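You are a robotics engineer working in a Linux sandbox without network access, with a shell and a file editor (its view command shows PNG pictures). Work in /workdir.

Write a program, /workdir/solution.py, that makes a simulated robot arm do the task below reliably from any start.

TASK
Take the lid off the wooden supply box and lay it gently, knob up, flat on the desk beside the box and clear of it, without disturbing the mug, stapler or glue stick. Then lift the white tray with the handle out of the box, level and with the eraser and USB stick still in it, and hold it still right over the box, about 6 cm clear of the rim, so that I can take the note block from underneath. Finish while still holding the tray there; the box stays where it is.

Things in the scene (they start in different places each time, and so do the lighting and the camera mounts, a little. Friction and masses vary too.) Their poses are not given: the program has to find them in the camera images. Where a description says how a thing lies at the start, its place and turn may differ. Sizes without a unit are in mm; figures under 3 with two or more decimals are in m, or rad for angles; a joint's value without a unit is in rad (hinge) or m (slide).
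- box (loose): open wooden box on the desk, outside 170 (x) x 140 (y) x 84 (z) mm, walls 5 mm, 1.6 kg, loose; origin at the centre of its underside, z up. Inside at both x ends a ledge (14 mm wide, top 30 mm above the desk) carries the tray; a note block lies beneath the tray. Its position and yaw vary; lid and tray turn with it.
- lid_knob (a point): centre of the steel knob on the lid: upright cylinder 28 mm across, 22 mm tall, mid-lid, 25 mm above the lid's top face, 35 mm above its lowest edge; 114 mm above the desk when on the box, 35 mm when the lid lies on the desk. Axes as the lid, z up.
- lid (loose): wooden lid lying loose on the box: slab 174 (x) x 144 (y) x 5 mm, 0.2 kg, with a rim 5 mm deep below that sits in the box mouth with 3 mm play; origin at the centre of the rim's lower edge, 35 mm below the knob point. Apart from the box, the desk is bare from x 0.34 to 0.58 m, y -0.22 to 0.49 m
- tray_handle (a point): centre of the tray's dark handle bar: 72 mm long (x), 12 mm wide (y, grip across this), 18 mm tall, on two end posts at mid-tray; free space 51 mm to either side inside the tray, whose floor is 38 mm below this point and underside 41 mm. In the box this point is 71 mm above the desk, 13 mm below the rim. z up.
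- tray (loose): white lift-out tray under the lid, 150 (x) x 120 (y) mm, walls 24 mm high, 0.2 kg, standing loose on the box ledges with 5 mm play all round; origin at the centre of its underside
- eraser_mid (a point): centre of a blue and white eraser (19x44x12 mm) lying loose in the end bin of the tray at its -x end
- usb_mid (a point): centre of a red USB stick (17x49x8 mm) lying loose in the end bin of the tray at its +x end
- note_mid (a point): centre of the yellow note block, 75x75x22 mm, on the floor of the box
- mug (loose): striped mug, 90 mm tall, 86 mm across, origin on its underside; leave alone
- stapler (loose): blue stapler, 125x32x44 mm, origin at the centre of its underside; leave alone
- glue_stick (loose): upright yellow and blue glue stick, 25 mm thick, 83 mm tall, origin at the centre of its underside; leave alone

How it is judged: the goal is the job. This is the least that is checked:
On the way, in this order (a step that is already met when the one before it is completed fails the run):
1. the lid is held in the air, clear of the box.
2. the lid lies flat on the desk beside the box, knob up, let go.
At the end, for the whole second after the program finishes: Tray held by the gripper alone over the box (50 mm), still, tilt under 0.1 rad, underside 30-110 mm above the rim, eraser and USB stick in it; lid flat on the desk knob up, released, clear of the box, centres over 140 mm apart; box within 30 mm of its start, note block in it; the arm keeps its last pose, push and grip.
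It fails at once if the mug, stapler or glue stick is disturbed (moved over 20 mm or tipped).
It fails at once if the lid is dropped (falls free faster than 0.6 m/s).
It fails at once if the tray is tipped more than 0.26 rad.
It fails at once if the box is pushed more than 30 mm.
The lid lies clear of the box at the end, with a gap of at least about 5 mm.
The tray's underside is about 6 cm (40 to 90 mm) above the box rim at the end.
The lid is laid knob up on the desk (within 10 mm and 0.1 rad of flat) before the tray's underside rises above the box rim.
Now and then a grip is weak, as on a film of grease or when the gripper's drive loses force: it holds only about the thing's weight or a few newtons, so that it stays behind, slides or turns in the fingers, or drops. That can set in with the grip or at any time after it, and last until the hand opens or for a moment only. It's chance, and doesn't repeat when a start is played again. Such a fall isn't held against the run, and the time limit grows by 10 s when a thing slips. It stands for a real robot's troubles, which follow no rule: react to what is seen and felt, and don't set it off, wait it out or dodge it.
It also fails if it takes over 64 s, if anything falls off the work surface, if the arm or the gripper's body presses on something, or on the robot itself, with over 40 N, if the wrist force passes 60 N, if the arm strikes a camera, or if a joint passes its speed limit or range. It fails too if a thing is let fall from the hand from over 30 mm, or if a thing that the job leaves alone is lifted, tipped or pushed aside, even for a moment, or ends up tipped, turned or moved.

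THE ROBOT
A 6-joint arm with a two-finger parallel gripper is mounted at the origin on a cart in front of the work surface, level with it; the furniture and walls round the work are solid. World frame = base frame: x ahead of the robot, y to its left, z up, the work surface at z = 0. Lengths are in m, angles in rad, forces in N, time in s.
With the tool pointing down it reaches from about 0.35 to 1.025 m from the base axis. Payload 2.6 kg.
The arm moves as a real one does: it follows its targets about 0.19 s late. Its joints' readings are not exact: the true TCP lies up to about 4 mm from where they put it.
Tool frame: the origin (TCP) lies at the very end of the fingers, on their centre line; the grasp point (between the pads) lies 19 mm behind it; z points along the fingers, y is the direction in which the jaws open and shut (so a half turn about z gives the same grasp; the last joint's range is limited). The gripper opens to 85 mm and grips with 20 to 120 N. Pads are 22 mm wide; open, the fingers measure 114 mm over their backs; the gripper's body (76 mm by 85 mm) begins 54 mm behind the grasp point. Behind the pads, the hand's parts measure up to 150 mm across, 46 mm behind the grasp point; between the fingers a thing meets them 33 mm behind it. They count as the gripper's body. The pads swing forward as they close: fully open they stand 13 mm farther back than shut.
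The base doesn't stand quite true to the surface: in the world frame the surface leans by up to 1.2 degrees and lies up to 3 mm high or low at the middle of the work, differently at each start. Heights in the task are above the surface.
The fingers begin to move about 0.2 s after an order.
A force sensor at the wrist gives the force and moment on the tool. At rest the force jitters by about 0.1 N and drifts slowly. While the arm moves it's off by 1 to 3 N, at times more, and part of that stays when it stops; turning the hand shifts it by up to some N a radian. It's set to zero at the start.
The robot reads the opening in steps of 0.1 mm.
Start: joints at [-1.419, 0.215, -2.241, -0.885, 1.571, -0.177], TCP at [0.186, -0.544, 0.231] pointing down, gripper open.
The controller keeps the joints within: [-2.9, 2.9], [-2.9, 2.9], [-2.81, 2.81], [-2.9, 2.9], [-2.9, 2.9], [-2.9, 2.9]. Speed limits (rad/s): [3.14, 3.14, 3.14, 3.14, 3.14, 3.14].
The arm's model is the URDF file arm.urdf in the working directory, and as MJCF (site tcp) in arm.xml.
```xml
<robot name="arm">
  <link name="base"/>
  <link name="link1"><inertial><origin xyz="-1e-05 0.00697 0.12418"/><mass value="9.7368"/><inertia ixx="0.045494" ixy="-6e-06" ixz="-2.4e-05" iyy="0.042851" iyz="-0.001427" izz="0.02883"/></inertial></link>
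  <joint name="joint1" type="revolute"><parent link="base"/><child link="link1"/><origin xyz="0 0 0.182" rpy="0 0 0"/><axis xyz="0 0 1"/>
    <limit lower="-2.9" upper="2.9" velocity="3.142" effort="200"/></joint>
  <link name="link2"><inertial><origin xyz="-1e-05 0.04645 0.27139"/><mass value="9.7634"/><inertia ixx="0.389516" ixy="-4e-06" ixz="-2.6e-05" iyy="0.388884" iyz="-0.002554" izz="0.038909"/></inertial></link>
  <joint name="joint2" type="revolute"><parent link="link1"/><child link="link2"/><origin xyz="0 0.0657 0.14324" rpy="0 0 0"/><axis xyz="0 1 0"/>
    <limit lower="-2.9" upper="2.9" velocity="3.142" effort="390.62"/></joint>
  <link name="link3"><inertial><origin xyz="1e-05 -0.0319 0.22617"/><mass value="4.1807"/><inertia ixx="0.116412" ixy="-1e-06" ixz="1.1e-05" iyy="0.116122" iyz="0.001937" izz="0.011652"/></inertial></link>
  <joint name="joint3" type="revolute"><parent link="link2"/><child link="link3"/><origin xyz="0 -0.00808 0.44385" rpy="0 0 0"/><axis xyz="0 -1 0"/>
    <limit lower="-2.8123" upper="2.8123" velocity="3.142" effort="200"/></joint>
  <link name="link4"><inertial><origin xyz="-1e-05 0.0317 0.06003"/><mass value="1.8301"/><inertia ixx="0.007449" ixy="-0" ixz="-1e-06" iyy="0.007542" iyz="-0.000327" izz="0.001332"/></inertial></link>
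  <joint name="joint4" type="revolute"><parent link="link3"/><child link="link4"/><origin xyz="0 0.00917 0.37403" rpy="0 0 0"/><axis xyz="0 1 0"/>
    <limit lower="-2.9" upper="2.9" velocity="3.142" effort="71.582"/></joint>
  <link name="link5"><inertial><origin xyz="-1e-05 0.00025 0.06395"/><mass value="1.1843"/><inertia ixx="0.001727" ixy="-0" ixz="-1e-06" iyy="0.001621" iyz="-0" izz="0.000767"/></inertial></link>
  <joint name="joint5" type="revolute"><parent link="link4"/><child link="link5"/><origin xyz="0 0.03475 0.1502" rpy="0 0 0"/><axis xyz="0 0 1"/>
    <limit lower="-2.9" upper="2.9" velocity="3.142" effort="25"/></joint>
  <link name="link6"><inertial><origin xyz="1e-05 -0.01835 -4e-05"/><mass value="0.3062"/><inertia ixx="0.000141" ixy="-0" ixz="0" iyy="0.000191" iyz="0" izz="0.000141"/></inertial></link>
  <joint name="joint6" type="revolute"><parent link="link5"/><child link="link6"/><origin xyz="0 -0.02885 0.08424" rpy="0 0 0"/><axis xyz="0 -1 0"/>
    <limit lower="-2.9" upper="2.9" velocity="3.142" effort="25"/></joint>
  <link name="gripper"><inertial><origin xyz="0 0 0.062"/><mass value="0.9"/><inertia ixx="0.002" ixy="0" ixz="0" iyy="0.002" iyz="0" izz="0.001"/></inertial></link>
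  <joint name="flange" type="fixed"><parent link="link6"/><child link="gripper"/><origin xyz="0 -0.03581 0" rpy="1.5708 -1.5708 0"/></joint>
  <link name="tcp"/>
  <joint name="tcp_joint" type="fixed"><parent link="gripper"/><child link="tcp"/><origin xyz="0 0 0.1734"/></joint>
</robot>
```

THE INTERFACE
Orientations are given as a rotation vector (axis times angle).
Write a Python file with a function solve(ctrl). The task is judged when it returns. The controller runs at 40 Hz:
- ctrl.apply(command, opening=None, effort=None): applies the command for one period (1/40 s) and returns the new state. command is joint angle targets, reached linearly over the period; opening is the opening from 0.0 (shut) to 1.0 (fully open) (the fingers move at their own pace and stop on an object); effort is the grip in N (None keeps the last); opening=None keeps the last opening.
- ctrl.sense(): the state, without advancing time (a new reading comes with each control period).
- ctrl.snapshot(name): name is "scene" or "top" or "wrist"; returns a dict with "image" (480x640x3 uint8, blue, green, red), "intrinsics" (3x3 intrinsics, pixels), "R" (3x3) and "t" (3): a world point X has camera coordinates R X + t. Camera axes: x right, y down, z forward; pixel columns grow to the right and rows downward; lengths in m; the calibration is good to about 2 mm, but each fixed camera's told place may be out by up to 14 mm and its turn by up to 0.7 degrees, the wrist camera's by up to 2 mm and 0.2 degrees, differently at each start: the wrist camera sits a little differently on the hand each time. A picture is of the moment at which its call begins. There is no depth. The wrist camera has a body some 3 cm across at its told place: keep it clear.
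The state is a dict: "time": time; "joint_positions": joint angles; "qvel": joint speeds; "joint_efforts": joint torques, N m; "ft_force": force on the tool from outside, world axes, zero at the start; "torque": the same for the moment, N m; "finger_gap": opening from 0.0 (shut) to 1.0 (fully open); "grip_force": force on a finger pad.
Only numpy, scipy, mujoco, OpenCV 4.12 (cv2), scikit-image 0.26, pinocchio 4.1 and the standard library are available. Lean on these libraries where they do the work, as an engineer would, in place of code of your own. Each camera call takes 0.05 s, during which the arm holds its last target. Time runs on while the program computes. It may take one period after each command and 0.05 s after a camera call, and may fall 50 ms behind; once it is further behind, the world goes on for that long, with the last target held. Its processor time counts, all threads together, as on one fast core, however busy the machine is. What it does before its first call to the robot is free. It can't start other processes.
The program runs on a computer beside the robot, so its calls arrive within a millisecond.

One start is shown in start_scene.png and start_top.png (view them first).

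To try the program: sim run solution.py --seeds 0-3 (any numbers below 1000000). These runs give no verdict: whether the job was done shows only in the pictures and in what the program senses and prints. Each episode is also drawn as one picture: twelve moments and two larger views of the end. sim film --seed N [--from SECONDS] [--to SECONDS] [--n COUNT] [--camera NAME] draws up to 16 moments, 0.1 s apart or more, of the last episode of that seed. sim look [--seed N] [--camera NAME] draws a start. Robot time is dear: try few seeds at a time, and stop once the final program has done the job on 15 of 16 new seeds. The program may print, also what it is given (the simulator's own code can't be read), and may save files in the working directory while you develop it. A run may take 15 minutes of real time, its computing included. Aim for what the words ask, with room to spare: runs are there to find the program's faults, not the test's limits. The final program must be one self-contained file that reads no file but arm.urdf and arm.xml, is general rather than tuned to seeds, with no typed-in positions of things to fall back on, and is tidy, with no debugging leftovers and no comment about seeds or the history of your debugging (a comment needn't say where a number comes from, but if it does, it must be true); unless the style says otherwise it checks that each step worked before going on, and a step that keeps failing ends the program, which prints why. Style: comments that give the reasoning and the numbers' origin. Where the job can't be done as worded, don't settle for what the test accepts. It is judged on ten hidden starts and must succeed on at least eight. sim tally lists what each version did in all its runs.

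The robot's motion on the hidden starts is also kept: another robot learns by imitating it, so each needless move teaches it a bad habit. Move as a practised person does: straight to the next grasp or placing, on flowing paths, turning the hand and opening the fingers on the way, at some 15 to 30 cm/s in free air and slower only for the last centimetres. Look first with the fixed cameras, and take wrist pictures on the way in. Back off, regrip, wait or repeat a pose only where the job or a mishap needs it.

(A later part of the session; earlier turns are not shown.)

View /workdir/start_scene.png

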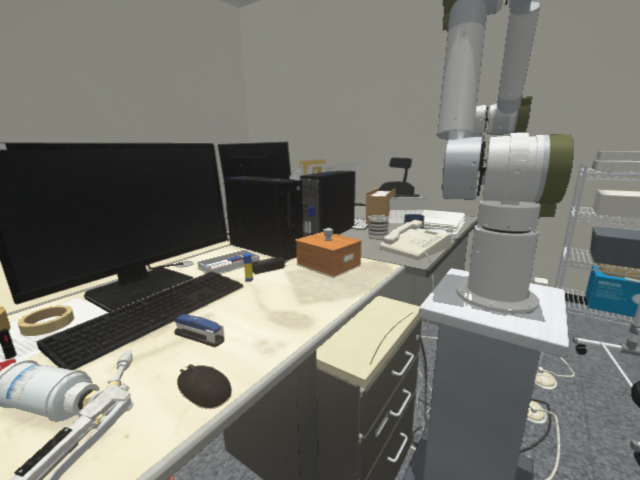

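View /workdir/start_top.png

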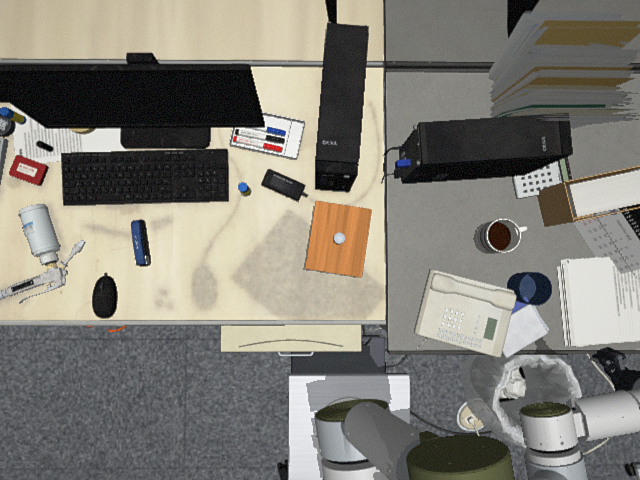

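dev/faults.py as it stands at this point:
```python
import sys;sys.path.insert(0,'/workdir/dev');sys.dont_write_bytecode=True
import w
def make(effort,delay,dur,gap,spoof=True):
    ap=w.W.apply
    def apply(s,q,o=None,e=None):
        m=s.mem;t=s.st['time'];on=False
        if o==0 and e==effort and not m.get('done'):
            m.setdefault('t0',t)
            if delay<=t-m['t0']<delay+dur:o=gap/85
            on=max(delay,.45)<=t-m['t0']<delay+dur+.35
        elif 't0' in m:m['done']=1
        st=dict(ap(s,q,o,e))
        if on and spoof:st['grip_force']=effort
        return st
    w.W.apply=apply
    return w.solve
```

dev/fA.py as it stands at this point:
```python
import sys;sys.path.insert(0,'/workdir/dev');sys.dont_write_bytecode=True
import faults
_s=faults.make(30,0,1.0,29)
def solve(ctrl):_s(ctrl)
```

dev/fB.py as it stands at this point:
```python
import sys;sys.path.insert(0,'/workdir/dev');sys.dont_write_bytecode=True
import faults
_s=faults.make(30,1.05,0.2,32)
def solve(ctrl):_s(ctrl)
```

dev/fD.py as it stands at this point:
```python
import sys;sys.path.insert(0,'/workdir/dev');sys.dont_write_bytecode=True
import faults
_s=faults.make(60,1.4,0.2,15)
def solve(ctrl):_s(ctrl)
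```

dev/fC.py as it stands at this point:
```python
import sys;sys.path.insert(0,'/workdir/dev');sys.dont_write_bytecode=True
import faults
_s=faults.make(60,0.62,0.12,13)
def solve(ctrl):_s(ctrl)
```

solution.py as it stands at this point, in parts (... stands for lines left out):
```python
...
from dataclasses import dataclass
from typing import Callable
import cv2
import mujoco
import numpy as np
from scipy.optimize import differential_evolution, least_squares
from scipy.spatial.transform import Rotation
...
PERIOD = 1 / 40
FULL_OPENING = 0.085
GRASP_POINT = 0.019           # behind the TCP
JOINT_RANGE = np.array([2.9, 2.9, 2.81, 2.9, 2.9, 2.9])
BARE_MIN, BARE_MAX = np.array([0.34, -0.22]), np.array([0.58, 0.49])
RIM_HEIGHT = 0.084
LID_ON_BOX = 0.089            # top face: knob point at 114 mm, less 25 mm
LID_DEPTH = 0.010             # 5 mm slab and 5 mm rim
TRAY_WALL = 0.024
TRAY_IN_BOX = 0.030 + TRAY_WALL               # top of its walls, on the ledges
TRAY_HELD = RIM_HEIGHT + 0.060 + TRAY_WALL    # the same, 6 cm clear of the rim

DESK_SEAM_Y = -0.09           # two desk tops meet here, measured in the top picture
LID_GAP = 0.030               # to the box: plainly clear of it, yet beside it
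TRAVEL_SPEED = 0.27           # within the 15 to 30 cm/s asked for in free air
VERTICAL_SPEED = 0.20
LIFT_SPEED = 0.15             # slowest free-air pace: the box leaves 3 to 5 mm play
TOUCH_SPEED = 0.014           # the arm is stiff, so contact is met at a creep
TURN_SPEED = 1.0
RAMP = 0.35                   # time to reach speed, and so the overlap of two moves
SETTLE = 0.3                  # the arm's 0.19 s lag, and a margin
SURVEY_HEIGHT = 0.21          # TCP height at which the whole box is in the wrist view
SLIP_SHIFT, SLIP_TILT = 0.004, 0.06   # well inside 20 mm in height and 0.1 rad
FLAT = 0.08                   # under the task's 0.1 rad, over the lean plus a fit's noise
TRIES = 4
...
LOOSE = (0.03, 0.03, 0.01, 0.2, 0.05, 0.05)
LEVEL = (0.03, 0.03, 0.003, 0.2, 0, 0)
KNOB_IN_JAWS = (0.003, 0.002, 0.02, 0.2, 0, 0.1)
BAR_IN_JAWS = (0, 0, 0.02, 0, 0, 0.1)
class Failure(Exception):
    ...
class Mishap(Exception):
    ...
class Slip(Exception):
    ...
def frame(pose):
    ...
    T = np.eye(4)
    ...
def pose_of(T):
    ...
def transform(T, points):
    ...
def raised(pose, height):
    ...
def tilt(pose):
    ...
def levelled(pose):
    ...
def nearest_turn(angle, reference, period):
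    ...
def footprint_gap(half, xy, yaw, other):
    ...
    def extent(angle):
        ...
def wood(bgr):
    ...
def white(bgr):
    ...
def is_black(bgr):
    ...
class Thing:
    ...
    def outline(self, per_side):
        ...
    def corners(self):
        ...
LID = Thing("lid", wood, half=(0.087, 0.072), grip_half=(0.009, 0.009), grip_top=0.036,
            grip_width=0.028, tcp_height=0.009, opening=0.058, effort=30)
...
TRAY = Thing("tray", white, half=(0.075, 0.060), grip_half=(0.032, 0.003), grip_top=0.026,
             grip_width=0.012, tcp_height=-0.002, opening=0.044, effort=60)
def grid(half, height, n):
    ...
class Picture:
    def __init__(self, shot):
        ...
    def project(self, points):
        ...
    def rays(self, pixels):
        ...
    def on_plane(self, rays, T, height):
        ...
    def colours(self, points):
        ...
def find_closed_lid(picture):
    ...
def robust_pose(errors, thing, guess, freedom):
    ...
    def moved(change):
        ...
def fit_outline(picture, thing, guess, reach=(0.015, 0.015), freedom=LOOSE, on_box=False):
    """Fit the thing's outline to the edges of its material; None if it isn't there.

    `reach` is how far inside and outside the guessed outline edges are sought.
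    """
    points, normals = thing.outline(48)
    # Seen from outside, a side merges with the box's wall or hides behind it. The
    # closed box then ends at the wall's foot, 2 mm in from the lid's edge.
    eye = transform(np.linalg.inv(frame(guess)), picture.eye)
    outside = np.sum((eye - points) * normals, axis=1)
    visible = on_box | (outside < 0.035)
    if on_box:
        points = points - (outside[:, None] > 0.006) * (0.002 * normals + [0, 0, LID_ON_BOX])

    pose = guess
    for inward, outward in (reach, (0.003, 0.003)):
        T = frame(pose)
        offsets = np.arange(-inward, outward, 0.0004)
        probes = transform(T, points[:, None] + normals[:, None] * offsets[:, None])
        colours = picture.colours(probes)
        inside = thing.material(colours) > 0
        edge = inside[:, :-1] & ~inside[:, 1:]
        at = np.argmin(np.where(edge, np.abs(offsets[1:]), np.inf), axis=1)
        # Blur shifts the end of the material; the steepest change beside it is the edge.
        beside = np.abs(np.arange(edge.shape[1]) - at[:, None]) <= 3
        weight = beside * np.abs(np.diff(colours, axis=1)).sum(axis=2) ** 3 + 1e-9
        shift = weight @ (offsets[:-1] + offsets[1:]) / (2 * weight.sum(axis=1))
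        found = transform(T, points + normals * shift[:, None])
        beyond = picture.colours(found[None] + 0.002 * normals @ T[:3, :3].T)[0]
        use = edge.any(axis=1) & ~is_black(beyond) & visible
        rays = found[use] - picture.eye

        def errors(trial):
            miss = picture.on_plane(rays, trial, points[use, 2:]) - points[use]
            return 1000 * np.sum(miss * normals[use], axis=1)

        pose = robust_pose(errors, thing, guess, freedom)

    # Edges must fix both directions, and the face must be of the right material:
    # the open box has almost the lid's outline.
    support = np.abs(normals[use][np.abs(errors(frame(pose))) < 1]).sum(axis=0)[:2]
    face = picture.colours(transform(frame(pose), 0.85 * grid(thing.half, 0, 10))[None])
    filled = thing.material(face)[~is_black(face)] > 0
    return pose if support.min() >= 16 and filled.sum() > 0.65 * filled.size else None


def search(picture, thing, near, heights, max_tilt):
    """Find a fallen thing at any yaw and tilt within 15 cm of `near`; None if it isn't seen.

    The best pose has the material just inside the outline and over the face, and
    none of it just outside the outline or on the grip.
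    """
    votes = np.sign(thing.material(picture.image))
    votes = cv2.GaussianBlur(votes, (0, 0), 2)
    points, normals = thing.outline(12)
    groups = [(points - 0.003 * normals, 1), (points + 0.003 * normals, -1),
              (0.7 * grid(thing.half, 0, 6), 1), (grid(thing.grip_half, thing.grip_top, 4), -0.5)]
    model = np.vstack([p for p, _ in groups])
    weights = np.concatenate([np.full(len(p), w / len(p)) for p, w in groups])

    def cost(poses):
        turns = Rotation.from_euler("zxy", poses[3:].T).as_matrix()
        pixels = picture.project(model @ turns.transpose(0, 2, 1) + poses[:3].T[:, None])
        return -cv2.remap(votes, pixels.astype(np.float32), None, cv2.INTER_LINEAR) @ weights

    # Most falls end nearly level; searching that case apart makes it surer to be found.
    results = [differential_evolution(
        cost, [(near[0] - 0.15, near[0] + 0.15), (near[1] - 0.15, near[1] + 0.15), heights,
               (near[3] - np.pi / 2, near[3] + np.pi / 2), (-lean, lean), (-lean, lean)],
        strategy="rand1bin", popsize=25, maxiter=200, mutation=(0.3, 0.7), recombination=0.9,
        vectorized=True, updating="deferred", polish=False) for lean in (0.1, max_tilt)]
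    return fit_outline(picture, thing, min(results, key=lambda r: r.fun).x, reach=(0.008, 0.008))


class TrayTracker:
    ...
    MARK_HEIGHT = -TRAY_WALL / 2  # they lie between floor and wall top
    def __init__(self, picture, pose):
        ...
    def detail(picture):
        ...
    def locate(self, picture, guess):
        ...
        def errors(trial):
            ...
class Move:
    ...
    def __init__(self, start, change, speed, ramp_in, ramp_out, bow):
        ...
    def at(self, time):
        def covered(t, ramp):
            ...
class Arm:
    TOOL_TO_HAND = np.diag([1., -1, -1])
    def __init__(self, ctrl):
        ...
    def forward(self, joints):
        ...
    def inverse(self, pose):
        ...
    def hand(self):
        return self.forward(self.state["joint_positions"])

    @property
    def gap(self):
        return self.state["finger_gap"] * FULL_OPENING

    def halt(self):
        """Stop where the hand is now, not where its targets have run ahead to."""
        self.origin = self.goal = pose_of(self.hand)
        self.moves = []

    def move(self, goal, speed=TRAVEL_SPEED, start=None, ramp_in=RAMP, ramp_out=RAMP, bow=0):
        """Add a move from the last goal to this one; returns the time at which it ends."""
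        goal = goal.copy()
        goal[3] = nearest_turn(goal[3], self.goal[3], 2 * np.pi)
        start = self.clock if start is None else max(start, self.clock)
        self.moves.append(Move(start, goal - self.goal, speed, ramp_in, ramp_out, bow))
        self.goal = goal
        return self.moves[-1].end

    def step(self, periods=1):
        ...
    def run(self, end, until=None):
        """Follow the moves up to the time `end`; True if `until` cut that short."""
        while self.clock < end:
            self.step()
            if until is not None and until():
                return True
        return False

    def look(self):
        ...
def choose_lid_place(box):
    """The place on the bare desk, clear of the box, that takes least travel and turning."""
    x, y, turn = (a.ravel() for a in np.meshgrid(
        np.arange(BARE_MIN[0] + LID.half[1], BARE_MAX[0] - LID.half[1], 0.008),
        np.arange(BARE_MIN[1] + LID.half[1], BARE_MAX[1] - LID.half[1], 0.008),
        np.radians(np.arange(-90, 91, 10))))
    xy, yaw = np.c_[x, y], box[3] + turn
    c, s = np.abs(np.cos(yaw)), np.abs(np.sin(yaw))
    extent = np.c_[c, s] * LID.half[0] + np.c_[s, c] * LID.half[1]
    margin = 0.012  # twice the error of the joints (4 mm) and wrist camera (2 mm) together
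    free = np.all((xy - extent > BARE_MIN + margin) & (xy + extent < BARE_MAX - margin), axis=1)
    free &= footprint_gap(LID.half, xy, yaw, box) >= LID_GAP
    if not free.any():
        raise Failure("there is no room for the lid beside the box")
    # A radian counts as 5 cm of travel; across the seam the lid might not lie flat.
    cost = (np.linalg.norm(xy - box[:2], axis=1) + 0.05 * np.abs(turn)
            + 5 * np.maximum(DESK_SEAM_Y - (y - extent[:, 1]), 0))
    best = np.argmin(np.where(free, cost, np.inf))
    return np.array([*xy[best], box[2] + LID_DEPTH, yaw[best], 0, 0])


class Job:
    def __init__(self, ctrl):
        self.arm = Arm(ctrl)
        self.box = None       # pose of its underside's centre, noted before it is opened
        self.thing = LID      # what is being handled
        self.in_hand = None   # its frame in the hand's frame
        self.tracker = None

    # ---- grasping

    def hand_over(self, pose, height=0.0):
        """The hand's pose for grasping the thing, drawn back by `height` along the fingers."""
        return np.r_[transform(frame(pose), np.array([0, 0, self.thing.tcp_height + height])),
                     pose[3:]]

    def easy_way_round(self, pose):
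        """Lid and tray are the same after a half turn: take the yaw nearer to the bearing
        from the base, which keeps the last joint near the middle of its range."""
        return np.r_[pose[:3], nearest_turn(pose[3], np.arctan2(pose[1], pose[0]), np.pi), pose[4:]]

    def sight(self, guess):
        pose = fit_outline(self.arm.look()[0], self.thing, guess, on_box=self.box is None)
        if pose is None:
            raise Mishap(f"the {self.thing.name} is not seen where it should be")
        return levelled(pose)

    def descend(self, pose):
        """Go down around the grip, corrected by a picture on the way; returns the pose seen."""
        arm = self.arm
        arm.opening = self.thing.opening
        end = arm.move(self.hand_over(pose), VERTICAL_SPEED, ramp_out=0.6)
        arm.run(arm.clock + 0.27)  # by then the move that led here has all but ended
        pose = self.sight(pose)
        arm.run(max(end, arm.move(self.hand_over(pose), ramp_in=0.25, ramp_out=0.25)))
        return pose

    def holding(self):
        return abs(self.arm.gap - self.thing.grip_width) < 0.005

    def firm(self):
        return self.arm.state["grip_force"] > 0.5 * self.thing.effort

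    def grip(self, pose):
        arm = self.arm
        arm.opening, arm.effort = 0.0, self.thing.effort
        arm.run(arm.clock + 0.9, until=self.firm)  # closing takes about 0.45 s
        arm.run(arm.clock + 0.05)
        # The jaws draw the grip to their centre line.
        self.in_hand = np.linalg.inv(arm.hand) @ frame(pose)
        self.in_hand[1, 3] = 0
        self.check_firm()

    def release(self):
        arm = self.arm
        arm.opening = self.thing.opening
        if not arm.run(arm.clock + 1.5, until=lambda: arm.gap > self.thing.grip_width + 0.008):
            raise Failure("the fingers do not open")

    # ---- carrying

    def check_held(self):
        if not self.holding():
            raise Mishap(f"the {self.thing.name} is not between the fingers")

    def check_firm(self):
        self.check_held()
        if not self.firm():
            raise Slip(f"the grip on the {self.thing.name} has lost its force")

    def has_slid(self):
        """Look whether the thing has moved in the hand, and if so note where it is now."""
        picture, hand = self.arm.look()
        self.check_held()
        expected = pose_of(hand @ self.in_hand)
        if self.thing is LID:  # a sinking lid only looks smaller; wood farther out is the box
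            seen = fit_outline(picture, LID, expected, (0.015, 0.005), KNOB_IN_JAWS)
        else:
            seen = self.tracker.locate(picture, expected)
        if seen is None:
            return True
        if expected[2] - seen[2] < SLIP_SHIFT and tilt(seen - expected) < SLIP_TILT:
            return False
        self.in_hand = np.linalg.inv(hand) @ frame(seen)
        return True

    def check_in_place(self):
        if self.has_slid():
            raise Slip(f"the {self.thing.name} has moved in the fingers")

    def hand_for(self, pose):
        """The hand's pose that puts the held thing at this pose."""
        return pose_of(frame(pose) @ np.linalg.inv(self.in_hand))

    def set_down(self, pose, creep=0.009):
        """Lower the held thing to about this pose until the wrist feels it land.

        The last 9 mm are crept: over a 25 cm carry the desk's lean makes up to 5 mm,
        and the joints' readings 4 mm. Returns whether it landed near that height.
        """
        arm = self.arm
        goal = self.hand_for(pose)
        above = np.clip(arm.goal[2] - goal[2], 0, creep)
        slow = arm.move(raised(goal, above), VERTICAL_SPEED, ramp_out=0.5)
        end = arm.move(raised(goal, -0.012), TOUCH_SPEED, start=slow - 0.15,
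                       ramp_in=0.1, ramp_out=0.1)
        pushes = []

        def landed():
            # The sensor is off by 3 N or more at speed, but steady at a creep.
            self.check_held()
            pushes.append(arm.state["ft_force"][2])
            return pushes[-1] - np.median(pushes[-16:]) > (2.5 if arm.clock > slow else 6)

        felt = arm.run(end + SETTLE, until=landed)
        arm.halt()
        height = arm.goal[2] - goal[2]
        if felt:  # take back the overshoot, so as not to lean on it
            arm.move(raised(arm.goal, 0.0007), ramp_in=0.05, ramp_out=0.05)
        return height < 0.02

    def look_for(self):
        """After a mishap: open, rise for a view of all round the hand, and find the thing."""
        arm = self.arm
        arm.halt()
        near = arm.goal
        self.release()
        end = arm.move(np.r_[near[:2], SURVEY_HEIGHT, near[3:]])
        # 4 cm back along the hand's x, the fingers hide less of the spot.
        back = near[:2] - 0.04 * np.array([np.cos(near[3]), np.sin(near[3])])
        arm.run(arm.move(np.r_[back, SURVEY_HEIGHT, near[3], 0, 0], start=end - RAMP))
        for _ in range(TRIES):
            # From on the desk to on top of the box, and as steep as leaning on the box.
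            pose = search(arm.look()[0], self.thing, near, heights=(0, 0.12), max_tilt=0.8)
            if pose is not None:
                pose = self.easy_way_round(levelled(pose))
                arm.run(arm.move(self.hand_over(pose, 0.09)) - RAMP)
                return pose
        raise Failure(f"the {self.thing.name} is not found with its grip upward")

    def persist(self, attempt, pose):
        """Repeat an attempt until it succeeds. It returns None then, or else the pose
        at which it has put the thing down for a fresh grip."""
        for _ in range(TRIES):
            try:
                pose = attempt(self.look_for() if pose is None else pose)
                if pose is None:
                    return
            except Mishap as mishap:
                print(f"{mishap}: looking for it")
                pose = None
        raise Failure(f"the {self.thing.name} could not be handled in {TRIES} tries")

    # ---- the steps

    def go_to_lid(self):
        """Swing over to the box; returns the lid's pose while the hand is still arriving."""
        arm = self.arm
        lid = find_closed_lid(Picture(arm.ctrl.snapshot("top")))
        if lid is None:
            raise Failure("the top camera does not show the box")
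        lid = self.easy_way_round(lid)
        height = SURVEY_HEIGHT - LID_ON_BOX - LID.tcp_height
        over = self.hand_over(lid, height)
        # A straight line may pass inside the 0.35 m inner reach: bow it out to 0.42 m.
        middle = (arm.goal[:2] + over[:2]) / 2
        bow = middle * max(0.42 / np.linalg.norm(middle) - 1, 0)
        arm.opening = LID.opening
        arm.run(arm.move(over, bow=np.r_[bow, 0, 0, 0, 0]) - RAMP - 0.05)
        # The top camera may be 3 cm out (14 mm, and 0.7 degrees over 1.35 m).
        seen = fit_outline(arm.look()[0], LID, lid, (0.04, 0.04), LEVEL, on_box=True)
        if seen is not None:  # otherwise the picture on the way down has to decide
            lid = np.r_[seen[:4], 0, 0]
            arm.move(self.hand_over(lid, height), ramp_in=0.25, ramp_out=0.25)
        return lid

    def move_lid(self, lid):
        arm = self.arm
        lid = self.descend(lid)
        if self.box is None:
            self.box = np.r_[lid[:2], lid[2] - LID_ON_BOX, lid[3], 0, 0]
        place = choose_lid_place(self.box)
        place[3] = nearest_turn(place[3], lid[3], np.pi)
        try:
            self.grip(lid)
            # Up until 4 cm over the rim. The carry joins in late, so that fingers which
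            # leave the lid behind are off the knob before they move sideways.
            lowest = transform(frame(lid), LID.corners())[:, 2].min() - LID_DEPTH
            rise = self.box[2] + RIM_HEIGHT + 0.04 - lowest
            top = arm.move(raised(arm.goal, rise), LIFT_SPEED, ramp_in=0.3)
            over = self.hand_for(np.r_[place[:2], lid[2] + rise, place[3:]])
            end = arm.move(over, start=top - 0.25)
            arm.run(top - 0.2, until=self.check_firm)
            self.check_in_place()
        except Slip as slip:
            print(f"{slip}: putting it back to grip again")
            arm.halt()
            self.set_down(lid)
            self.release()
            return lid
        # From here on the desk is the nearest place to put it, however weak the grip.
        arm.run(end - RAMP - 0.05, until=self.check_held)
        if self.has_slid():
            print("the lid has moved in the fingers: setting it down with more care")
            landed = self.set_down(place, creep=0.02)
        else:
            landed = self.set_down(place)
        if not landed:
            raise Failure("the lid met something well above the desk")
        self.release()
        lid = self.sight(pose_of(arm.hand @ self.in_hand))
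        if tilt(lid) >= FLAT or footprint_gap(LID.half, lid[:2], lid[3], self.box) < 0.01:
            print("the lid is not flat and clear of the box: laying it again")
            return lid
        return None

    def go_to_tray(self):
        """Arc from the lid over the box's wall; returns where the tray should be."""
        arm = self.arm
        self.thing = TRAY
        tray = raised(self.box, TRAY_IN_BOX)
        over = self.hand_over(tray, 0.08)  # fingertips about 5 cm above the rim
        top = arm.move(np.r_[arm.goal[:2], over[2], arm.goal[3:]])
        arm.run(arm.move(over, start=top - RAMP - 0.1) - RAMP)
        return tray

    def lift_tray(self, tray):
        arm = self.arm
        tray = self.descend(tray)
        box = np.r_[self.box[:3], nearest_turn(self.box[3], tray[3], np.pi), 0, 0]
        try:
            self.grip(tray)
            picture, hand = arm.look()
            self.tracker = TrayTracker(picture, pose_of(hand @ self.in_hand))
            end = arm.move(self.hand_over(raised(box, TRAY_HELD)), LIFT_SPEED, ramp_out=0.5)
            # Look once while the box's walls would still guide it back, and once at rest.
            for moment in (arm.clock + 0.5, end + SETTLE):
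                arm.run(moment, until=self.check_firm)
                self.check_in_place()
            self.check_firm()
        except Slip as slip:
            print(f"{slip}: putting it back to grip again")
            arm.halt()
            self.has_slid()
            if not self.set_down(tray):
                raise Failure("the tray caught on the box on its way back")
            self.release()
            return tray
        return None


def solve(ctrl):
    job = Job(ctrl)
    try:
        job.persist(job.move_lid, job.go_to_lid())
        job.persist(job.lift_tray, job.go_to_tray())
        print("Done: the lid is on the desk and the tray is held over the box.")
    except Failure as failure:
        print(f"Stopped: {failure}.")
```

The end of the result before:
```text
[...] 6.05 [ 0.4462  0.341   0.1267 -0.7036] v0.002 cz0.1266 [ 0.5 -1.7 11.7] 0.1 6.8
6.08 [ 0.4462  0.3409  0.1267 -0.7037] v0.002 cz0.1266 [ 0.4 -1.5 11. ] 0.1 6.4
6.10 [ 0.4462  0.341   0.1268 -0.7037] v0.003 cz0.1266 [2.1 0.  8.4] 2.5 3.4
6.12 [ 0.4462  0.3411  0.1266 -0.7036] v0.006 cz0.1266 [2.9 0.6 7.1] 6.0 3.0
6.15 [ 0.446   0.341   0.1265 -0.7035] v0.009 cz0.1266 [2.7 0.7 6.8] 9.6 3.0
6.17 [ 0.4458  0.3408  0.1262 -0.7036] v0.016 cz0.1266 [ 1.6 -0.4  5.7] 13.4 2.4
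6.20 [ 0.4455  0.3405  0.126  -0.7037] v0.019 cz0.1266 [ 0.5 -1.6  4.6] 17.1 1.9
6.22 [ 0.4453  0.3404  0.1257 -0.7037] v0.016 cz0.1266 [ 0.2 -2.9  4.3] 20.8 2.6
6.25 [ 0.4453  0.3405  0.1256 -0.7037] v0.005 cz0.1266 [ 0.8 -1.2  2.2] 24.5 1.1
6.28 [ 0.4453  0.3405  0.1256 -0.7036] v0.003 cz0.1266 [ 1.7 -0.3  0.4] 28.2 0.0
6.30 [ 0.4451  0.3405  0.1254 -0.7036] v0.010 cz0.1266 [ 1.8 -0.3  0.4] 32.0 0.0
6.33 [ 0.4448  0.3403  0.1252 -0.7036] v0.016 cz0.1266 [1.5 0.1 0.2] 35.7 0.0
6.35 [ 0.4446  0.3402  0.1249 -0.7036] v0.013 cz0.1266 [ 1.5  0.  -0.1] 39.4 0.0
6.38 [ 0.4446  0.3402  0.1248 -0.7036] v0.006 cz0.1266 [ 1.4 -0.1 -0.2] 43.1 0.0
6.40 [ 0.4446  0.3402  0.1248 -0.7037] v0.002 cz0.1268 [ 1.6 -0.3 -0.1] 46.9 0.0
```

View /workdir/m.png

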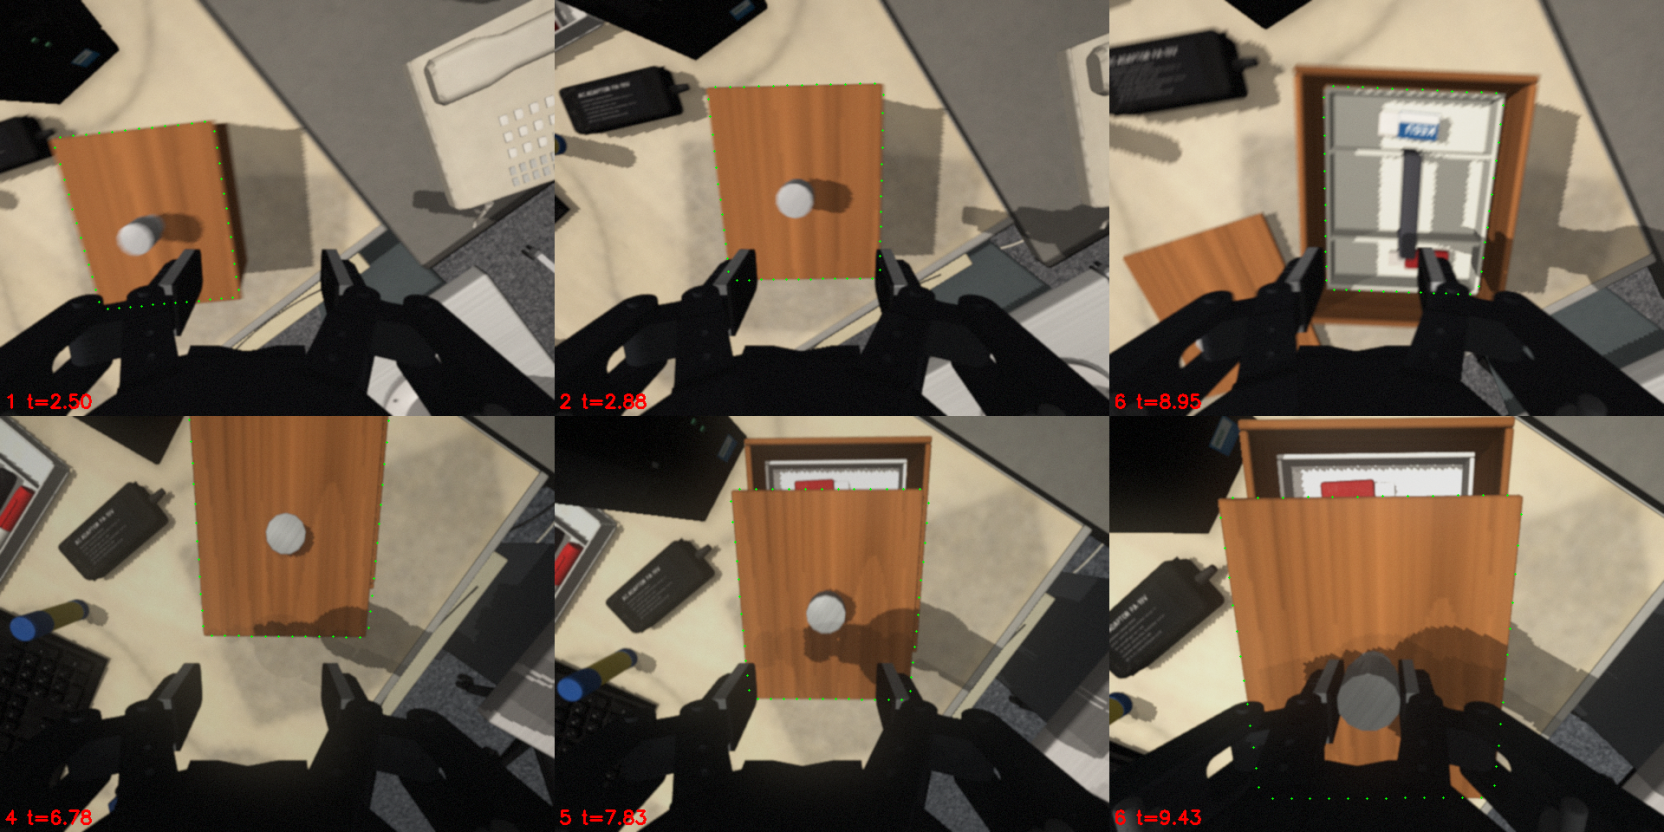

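```bash
cd /workdir; python3 - <<'E'
s=open('solution.py').read()
def rep(a,b):
    global s
    assert s.count(a)==1,a
    s=s.replace(a,b)
def between(a,b,new):
    global s
    i=s.index(a);j=s.index(b,i);s=s[:i]+new+s[j:]
between('    def halt(self)','    def move(self','''    def halt(self, lead=0.0):
        """Stop where the hand is now, plus a share of the way its targets have run ahead.

        At speed it needs about half of that way to brake without springing back.
        """
        joints = (1 - lead) * np.asarray(self.state["joint_positions"]) + lead * self.joints
        self.origin = self.goal = pose_of(self.forward(joints))
        self.moves = []

''')
rep('''    def halt(self, lead''','''    @property
    def push(self):
        """The upward force on the hand."""
        return self.state["ft_force"][2]

    def halt(self, lead''')
between('    # Edges must fix','def search','''    # Edges must fix both directions. The open box has almost the lid's outline, so
    # the face must also be of the right material, and a lid must have its knob.
    T = frame(pose)
    support = np.abs(normals[use][np.abs(errors(T)) < 1]).sum(axis=0)[:2]
    face = picture.colours(transform(T, 0.85 * grid(thing.half, 0, 10))[None])
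    filled = thing.material(face)[~is_black(face)] > 0
    grip = picture.colours(transform(T, grid(thing.grip_half, thing.grip_top, 4))[None])
    if support.min() < 16 or filled.sum() <= 0.65 * filled.size or np.mean(wood(grip) > 0) > 0.4:
        return None
    return pose


''')
between('    def descend','    def holding','''    def descend(self, pose):
        """Go down around the grip, corrected by a picture on the way; returns the pose seen."""
        arm = self.arm
        arm.opening = self.thing.opening
        end = arm.move(self.hand_over(pose), VERTICAL_SPEED, ramp_out=0.6)
        arm.run(arm.clock + 0.27)  # by then the move that led here has all but ended
        pose = self.sight(pose)
        end = max(end, arm.move(self.hand_over(pose), ramp_in=0.25, ramp_out=0.25))
        free = arm.push
        if arm.run(end, until=lambda: arm.push - free > BUMP):
            raise Mishap(f"the fingers met something on the way to the {self.thing.name}")
        return pose

''')
rep('TRIES = 4\n',"BUMP, TOUCH = 10.0, 2.5       # N; the sensor errs by 3 N or more at speed, little at a creep\nTRIES = 4\n")
rep('def has_slid(self):','def has_slid(self, shift=SLIP_SHIFT):')
rep('seen[2] < SLIP_SHIFT','seen[2] < shift')
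rep('''    def check_in_place(self):
        if self.has_slid():''','''    def check_in_place(self, shift=SLIP_SHIFT):
        if self.has_slid(shift):''')
between('        above = np.clip','    # ---- the steps','''        pushes = []

        def touches():
            self.check_held()
            pushes.append(arm.push)
            return arm.push - np.median(pushes[-16:]) > (TOUCH if arm.clock > slow else BUMP)

        for _ in range(TRIES):
            above = min(arm.goal[2] - goal[2], creep)
            slow = arm.move(raised(goal, above), VERTICAL_SPEED, ramp_out=0.5)
            end = arm.move(raised(goal, -0.012), TOUCH_SPEED, start=slow - 0.15,
                           ramp_in=0.1, ramp_out=0.1)
            if not arm.run(end + SETTLE, until=touches):
                break  # so low, it has landed and slid up in a weak grip
            arm.halt()
            arm.run(arm.clock + 0.1)
            if arm.push - np.median(pushes[-16:]) > TOUCH / 2:  # it lasts, so it was no jolt
                # Take back the overshoot, so as not to lean on the thing.
                arm.move(raised(arm.goal, 0.0007), ramp_in=0.05, ramp_out=0.05)
                break
        return arm.goal[2] - goal[2] < 0.025

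    # ---- recovering

    def put_back(self, pose, slip):
        """Return a slipping thing to where it was picked up, and let go for a fresh grip."""
        print(f"{slip}: gripping it again")
        arm = self.arm
        arm.halt(lead=0.5)
        # Sunk by over half of the 27 mm that the pads overlap its grip, it has stayed behind.
        if -self.in_hand[2, 3] - self.thing.tcp_height < 0.014 and not self.set_down(pose):
            raise Failure(f"the {self.thing.name} caught on something on its way back")
        self.release()

    def look_for(self, last):
        """Open the hand and find the thing, which last lay at the pose `last`."""
        arm = self.arm
        arm.halt(lead=0.5)
        lost = arm.goal
        self.release()
        if np.linalg.norm(lost[:2] - last[:2]) < 0.02 and lost[2] > last[2] + 0.025:
            # It may well have stayed behind or dropped straight back.
            pose = fit_outline(arm.look()[0], self.thing, last)
            if pose is not None:
                return levelled(pose)
        arm.opening = FULL_OPENING  # the fingers hide less
        top = arm.move(np.r_[lost[:2], SURVEY_HEIGHT, lost[3:]])
        for near in (lost, last):
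            arm.run(arm.move(np.r_[near[:2], SURVEY_HEIGHT, near[3], 0, 0], start=top - RAMP))
            for _ in range(2):  # the search is random
                # From on the desk to on top of the box, and as steep as leaning on the box.
                pose = search(arm.look()[0], self.thing, near, heights=(0, 0.12), max_tilt=0.8)
                if pose is not None:
                    return self.easy_way_round(levelled(pose))
        raise Failure(f"the {self.thing.name} is not found with its grip upward")

    def persist(self, attempt, pose, done=lambda pose: False):
        """Repeat an attempt until it succeeds. It returns None then, or else the pose
        at which it has put the thing down. `done` accepts a thing where it fell."""
        arm = self.arm
        for _ in range(TRIES):
            try:
                pose = attempt(pose)
                if pose is None:
                    return
            except Mishap as mishap:
                print(f"{mishap}: looking for it")
                pose = self.look_for(pose)
                if done(pose):
                    return
                if arm.goal[2] >= SURVEY_HEIGHT:  # line up, to come in along the fingers
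                    arm.run(arm.move(self.hand_over(pose, 0.09)) - RAMP)
        arm.halt(lead=0.5)
        raise Failure(f"the {self.thing.name} could not be handled in {TRIES} tries")

''')
rep('''            print(f"{slip}: putting it back to grip again")
            arm.halt()
            self.set_down(lid)
            self.release()
''','''            self.put_back(lid, slip)
''')
rep('''        if tilt(lid) >= FLAT or footprint_gap(LID.half, lid[:2], lid[3], self.box) < 0.01:
''','''        if not self.is_laid(lid):
''')
rep('''    def move_lid(''','''    def is_laid(self, lid):
        """Flat on the desk, and twice the least gap of 5 mm from the box."""
        return (self.box is not None and tilt(lid) < FLAT
                and abs(lid[2] - LID_DEPTH - self.box[2]) < 0.015
                and footprint_gap(LID.half, lid[:2], lid[3], self.box) > 0.01)

    def move_lid(''')
between('    def lift_tray','def solve','''    def mark_tray(self):
        picture, hand = self.arm.look()
        self.tracker = TrayTracker(picture, pose_of(hand @ self.in_hand))

    def lift_tray(self, tray):
        arm = self.arm
        tray = self.descend(tray)
        box = np.r_[self.box[:3], nearest_turn(self.box[3], tray[3], np.pi), 0, 0]
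        try:
            self.grip(tray)
            self.mark_tray()
            end = arm.move(self.hand_over(raised(box, TRAY_HELD)), LIFT_SPEED, ramp_out=0.5)
            # Look once while the box's walls would still guide it back, and once at rest.
            for moment in (arm.clock + 0.5, end + SETTLE):
                arm.run(moment, until=self.check_firm)
                self.check_in_place()
            # Someone will reach under it, so it must not even be creeping.
            self.mark_tray()
            arm.run(arm.clock + SETTLE, until=self.check_firm)
            self.check_in_place(shift=0.001)
            self.check_firm()
        except Slip as slip:
            self.put_back(tray, slip)
            return tray
        return None


''')
rep('job.go_to_lid())','job.go_to_lid(), done=job.is_laid)')
open('solution.py','w').write(s)
E
grep -n "Sunk" -B6 -A5 solution.py
```

```text
617-
618-    def put_back(self, pose, slip):
619-        """Return a slipping thing to where it was picked up, and let go for a fresh grip."""
620-        print(f"{slip}: gripping it again")
621-        arm = self.arm
622-        arm.halt(lead=0.5)
623:        # Sunk by over half of the 27 mm that the pads overlap its grip, it has stayed behind.
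624-        if -self.in_hand[2, 3] - self.thing.tcp_height < 0.014 and not self.set_down(pose):
625-            raise Failure(f"the {self.thing.name} caught on something on its way back")
626-        self.release()
627-
628-    def look_for(self, last):
```

```bash
cd /workdir; python3 - <<'E'
s=open('solution.py').read()
def rep(a,b):
    global s
    assert s.count(a)==1,a
    s=s.replace(a,b)
rep('''        # Sunk by over half of the 27 mm that the pads overlap its grip, it has stayed behind.
        if -self.in_hand[2, 3] - self.thing.tcp_height < 0.014 and not self.set_down(pose):
''','''        seen, _ = self.look_in_hand()
        stayed_behind = seen is not None and seen[2] - pose[2] < SLIP_SHIFT
        if not stayed_behind and not self.set_down(pose):
''')
rep('''    def has_slid(self, shift=SLIP_SHIFT):
        """Look whether the thing has moved in the hand, and if so note where it is now."""''','''    def look_in_hand(self, shift=SLIP_SHIFT):
        """The held thing's pose (None if unseen) and whether it has slid, which is noted."""''')
rep('''        if seen is None:
            return True
''','''        if seen is None:
            return None, True
''')
rep('''            return False
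        self.in_hand = np.linalg.inv(hand) @ frame(seen)
        return True''','''            return seen, False
        self.in_hand = np.linalg.inv(hand) @ frame(seen)
        return seen, True''')
rep("        if self.has_slid(shift):","        _, slid = self.look_in_hand(shift)\n        if slid:")
rep('''        if self.has_slid():
            print("the lid has moved in the fingers: setting it down with more care")
            landed = self.set_down(place, creep=0.02)
        else:
            landed = self.set_down(place)
        if not landed:
''','''        _, slid = self.look_in_hand()
        if slid:
            print("the lid has moved in the fingers: setting it down with more care")
        if not self.set_down(place, 2 * CREEP if slid else CREEP):
''')
rep('creep=0.009','creep=CREEP')
rep('''        The last 9 mm are crept: over a 25 cm carry the desk's lean makes up to 5 mm,
        and the joints' readings 4 mm. Returns whether it landed near that height.''','''        Returns whether it landed near that height, allowing for a slide along the pads.''')
rep('TURN_SPEED =',"CREEP = 0.009                 # the lean makes up to 5 mm over a 25 cm carry, the joints 4 mm\nTURN_SPEED =")
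rep('''        self.in_hand[1, 3] = 0
        self.check_firm()''','''        self.in_hand[1, 3] = 0
        self.check_held()''')
rep("            self.grip(lid)\n","            self.grip(lid)\n            self.check_firm()\n")
rep("            self.grip(tray)\n            self.mark_tray()\n","            self.grip(tray)\n            self.mark_tray()\n            self.check_firm()\n")
rep("        self.thing = TRAY\n","        self.thing, arm.opening = TRAY, TRAY.opening\n")
open('solution.py','w').write(s)
E
mk(){ printf "import sys;sys.path.insert(0,'/workdir/dev');sys.dont_write_bytecode=True\nimport faults\n_s=faults.make($2)\ndef solve(ctrl):_s(ctrl)\n" > dev/f$1.py; }
mk A 30,0,0.85,29; mk B 30,1.3,0.2,32; mk C 60,0,1.0,13; mk D 60,1.5,0.1,13
sim run dev/fA.py --seeds 13; sim run dev/fB.py --seeds 14-15; sim run dev/fC.py --seeds 16; sim run dev/fD.py --seeds 17
```

```text
seed 13: ran (17.25 s)
  peaks (forces smoothed over 0.04 s; joint_speed as a share of its limit): {'wrist_N': 11.53, 'joint_speed': 0.34}
  printed:
    3.38 lid [0.4889 0.2717 0.0885 0.7692 0.     0.    ] d [-11.3 -10.9  -0.5  20.4   0.    0. ] 16ms
    3.75 lid [ 0.4918  0.2714  0.0898  0.7701 -0.0025  0.006 ] d [ 2.9 -0.3  1.3  1.  -2.5  6. ] 14ms
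    5.50 lid [ 0.4914  0.2712  0.0898  0.7701 -0.0015  0.004 ] d [  2.3   1.2 -18.3   0.7   1.6  -1.7] 14ms
    the lid has moved in the fingers: gripping it again
    the lid is not between the fingers: looking for it
    6.17 lid [ 0.4926  0.2699  0.0898  0.77   -0.0018  0.0072] d [ 3.6 -1.8  1.2  0.9 -1.8  7.2] 17ms
    6.55 lid [ 0.4926  0.2699  0.0898  0.7703 -0.001   0.0075] d [ 0.  -0.  -0.   0.2 -1.   7.5] 13ms
    8.15 lid [ 0.4897  0.2684  0.1075  0.7668 -0.0065  0.0105] d [ 0.6 -0.3  0.1 -2.8 -2.9  3. ] 7ms
    8.88 lid [ 0.4832  0.1485  0.1333  0.382  -0.0026  0.009 ] d [ 0.4 -0.5  0.  -3.8 -1.2  2.9] 8ms
    11.18 lid [ 0.477   0.0515  0.0098  0.068  -0.0068  0.0076] d [ 0.7 -0.2  1.1 -3.9 -5.9  8.8] 11ms
    12.70 tray [ 0.4917  0.2713  0.0564  0.7687 -0.0015 -0.0002] d [-0.1 -0.1  1.6 -1.4 -1.5 -0.2] 7ms
    14.47 track [0.4926 0.2717 0.0823 0.7694 0.     0.0003] d [ 0.   0.   0.5  0.   0.6 -0.6] 6ms
    15.45 track [ 0.491   0.2711  0.167   0.7705 -0.0008  0.0021] d [ 0.   0.  -0.3  0.   0.2 -0.2] 2ms
    15.95 track [ 0.4914  0.2712  0.1685  0.7705 -0.0041  0.0047] d [-0.1 -0.1  0.3 -0.  -3.5  3.7] 1ms
    Done: the lid is on the desk and the tray is held over the box.
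    /workdir/dev/r_18463.05.pkl
seed 13 drawn, picture: /workdir/pics/film_15_13.png
1 run
seed 14: ran (16.45 s)
  peaks (forces smoothed over 0.04 s; joint_speed as a share of its limit): {'wrist_N': 7.5, 'joint_speed': 0.35}
  printed:
    3.10 lid [0.4251 0.0882 0.0866 1.7499 0.     0.    ] d [  2.1 -16.   -2.4   5.9   0.    0. ] 15ms
    3.48 lid [ 0.4269  0.0884  0.0869  1.7529 -0.0103 -0.0066] d [  1.8   0.2   0.2   3.  -10.3  -6.6] 11ms
    the grip on the lid has lost its force: gripping it again
    5.12 lid [ 0.4239  0.0879  0.0874  1.7521 -0.0204  0.0084] d [  0.6   0.1 -11.    0.1 -18.8  -3.4] 11ms
    5.78 lid [ 0.4246  0.0878  0.0865  1.7525 -0.0077 -0.0097] d [-2.4 -0.7 -0.3 -0.4 -7.7 -9.7] 13ms
    7.38 lid [ 0.4202  0.0879  0.1044  1.7513 -0.0151  0.0093] d [  0.4   0.2   0.2  -1.2 -15.4  -2.8] 3ms
    8.07 lid [ 0.4342  0.1985  0.1318  1.7537 -0.0171 -0.0016] d [  0.6   0.1   0.2   1.4 -17.1  -3.1] 6ms
    10.40 lid [ 0.4445  0.3005  0.0062  1.7508 -0.0046 -0.0197] d [  0.3   0.3   0.9  -2.1  -5.5 -18.9] 15ms
    11.90 tray [ 0.427   0.0885  0.0535  1.753  -0.0195 -0.0145] d [  0.1   0.    1.7   0.1 -19.5 -14.5] 13ms
    13.68 track [0.4288 0.0883 0.0782 1.7526 0.002  0.0031] d [-0.   0.   0.3  0.   2.   0.4] 3ms
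    14.65 track [0.4261 0.0883 0.1644 1.7531 0.0019 0.0041] d [-0.   0.   0.3  0.   2.   0.4] 5ms
    15.15 track [ 0.4269  0.0884  0.1648  1.7531 -0.0023  0.0012] d [ 0.  -0.  -0.3  0.  -2.9 -0.5] 4ms
    Done: the lid is on the desk and the tray is held over the box.
    /workdir/dev/r_18497.04.pkl
seed 15: ran (20.93 s, 0.26 s of it while the program computed)
  peaks (forces smoothed over 0.04 s; joint_speed as a share of its limit): {'wrist_N': 16.57, 'joint_speed': 0.47}
  printed:
    3.08 lid [ 0.4308  0.2188  0.0857 -1.0747  0.      0.    ] d [ 1.3 -0.8 -3.3 13.4  0.   0. ] 16ms
    3.45 lid [ 0.4347  0.2131  0.0866 -1.0735  0.0064 -0.0014] d [ 3.9 -5.7  0.8  1.2  6.4 -1.4] 13ms
    5.15 lid [ 0.4344  0.2115  0.1045 -1.0753  0.0042  0.0128] d [ 3.5 -0.2  1.  -1.2  5.8  3.1] 11ms
    the lid is not between the fingers: looking for it
    7.53 lid [ 0.4767  0.0375  0.0064 -1.1408  0.0187  0.0006] d [ 0.1  0.2  2.7  0.3  0.6 10.1] 11ms
    8.88 lid [ 0.477   0.0351  0.0043 -1.1475  0.0132 -0.0026] d [ 0.3 -2.4 -2.1 -6.7 13.2 -2.6] 9ms
    11.01 lid [ 0.4773  0.0369  0.1044 -1.1404  0.0083  0.01  ] d [2.6 1.1 2.  7.9 7.4 3.3] 17ms
    12.03 lid [ 0.4542  0.0118  0.1318 -0.3963  0.0066  0.0233] d [ 1.3  2.6  2.3  6.9  6.5 15.3] 10ms
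    14.53 lid [ 0.4456 -0.0016  0.0058 -0.018   0.0071 -0.0018] d [ 1.3  2.6  3.1  8.7  7.4 -0.3] 15ms
    16.31 tray [ 0.4333  0.2115  0.0543 -1.0743  0.0125  0.0097] d [-1.4 -1.6  2.7 -0.8 12.5  9.7] 13ms
    18.16 track [ 0.4351  0.2121  0.0825 -1.0745 -0.0032  0.0009] d [ 0.  -0.  -0.3  0.  -2.1 -1.2] 5ms
    19.11 track [ 0.4341  0.2129  0.1636 -1.0736 -0.0024  0.0022] d [ 0.  -0.  -0.4  0.  -1.1 -0.6] 3ms
    19.63 track [ 0.4347  0.213   0.1649 -1.0736  0.0003  0.0019] d [-0.   0.  -0.1 -0.   1.7  0.9] 2ms
    Done: the lid is on the desk and the tray is held over the box.
    /workdir/dev/r_18501.60.pkl
seed 14 drawn, picture: /workdir/pics/film_17_14.png
seed 15 drawn, picture: /workdir/pics/film_17_15.png
2 run
seed 16: ran (16.15 s)
  peaks (forces smoothed over 0.04 s; joint_speed as a share of its limit): {'wrist_N': 8.14, 'joint_speed': 0.3}
  printed:
    2.52 lid [0.4879 0.0456 0.0917 0.1104 0.     0.    ] d [ 7.   7.8  2.7 18.3  0.   0. ] 12ms
    2.90 lid [ 0.4897  0.0457  0.0918  0.1115 -0.0166 -0.0006] d [  1.8   0.1   0.1   1.1 -16.6  -0.6] 9ms
    4.60 lid [ 0.4861  0.0466  0.108   0.1122 -0.0001  0.03  ] d [ 1.7  0.3  0.1  0.7 -1.9 16.9] 13ms
    5.17 lid [0.4777 0.1265 0.1342 0.1111 0.0005 0.0041] d [ 0.4  0.2 -0.5  0.   0.1 -0.8] 11ms
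    7.47 lid [ 0.469   0.2211  0.0113  0.1114 -0.0184  0.0014] d [  0.7   0.8   0.5  -0.1 -19.1   2.9] 17ms
    8.82 tray [ 0.4904  0.0463  0.0585  0.1121 -0.0132 -0.0032] d [  0.7   0.7   1.7   0.5 -13.2  -3.2] 19ms
    10.65 track [ 0.4913  0.0458  0.0615  0.1122 -0.0078  0.0674] d [ -1.1  -0.1 -23.3  -0.3  -7.8  69.3] 6ms
    the tray has moved in the fingers: gripping it again
    the tray is not between the fingers: looking for it
    11.20 tray [ 0.4899  0.0464  0.058   0.112  -0.0154  0.0006] d [  0.2   0.7   1.2   0.4 -15.4   0.6] 10ms
    11.57 tray [ 0.4898  0.0464  0.058   0.111  -0.0158  0.0003] d [ -0.1   0.   -0.   -1.  -15.8   0.3] 13ms
    13.35 track [0.487  0.0462 0.0812 0.1096 0.0014 0.0068] d [ 0.   0.  -0.2 -0.   0.3 -2.4] 2ms
    14.35 track [ 0.4877  0.0463  0.1683  0.1096  0.0021 -0.0025] d [ 0.1  0.  -0.4 -0.   0.8 -7.6] 2ms
    14.85 track [0.4886 0.0462 0.1702 0.1113 0.0006 0.0062] d [-0.1 -0.   0.2  0.  -0.4  3.5] 3ms
    Done: the lid is on the desk and the tray is held over the box.
    /workdir/dev/r_18528.18.pkl
seed 16 drawn, picture: /workdir/pics/film_18_16.png
1 run
seed 17: ran (16.3 s)
  peaks (forces smoothed over 0.04 s; joint_speed as a share of its limit): {'wrist_N': 10.0, 'joint_speed': 0.32}
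  printed:
    2.33 lid [ 0.4801 -0.0227  0.0868 -0.1556  0.      0.    ] d [ 15.7 -10.8  -2.2  14.5   0.    0. ] 16ms
    2.70 lid [ 0.4815 -0.0243  0.0879 -0.156   0.011  -0.0046] d [ 1.4 -1.6  1.1 -0.4 11.  -4.6] 10ms
    4.40 lid [ 0.4772 -0.0216  0.1041 -0.1572  0.0027  0.0066] d [ 0.5  1.5 -0.1 -0.3 -0.9 -5.4] 8ms
    4.97 lid [ 0.4739  0.0571  0.1299 -0.1597 -0.0001 -0.0033] d [ 0.3  1.6 -0.2 -2.3 -1.5 -9.2] 11ms
    7.00 lid [ 0.4692  0.1575  0.0116 -0.1564  0.0032 -0.0057] d [ 0.8  1.4  0.7 -0.6  2.9 -4. ] 9ms
    8.35 tray [ 0.4806 -0.0244  0.0544 -0.1561  0.0062 -0.0052] d [-0.9 -0.1  1.6 -0.   6.2 -5.2] 11ms
    10.12 track [ 0.4806 -0.0247  0.0789 -0.1563  0.0004  0.    ] d [ 0.1 -0.   0.2 -0.  -0.7 -4.3] 3ms
    the tray is not between the fingers: looking for it
    11.28 tray [ 0.4781 -0.0218  0.0546 -0.1563  0.0163 -0.0103] d [ -3.4   2.5   1.8  -0.3  16.3 -10.3] 13ms
    11.65 tray [ 0.4782 -0.0219  0.0546 -0.1577  0.0178 -0.0096] d [ 0.  -0.1 -0.  -1.3 17.8 -9.6] 8ms
    13.53 track [ 0.4764 -0.0215  0.078  -0.1583  0.002   0.0067] d [ 0.  -0.  -0.  -0.  -0.3 -2.1] 2ms
    14.50 track [ 0.4794 -0.0225  0.1647 -0.1552  0.0001 -0.0031] d [ 0.1 -0.   0.2 -0.  -1.4 -8.6] 4ms
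    15.00 track [ 0.4805 -0.0241  0.166  -0.1567  0.001   0.0046] d [-0.   0.   0.1  0.   0.3  1.9] 1ms
    Done: the lid is on the desk and the tray is held over the box.
    /workdir/dev/r_18551.83.pkl
seed 17 drawn, picture: /workdir/pics/film_19_17.png
1 run
```

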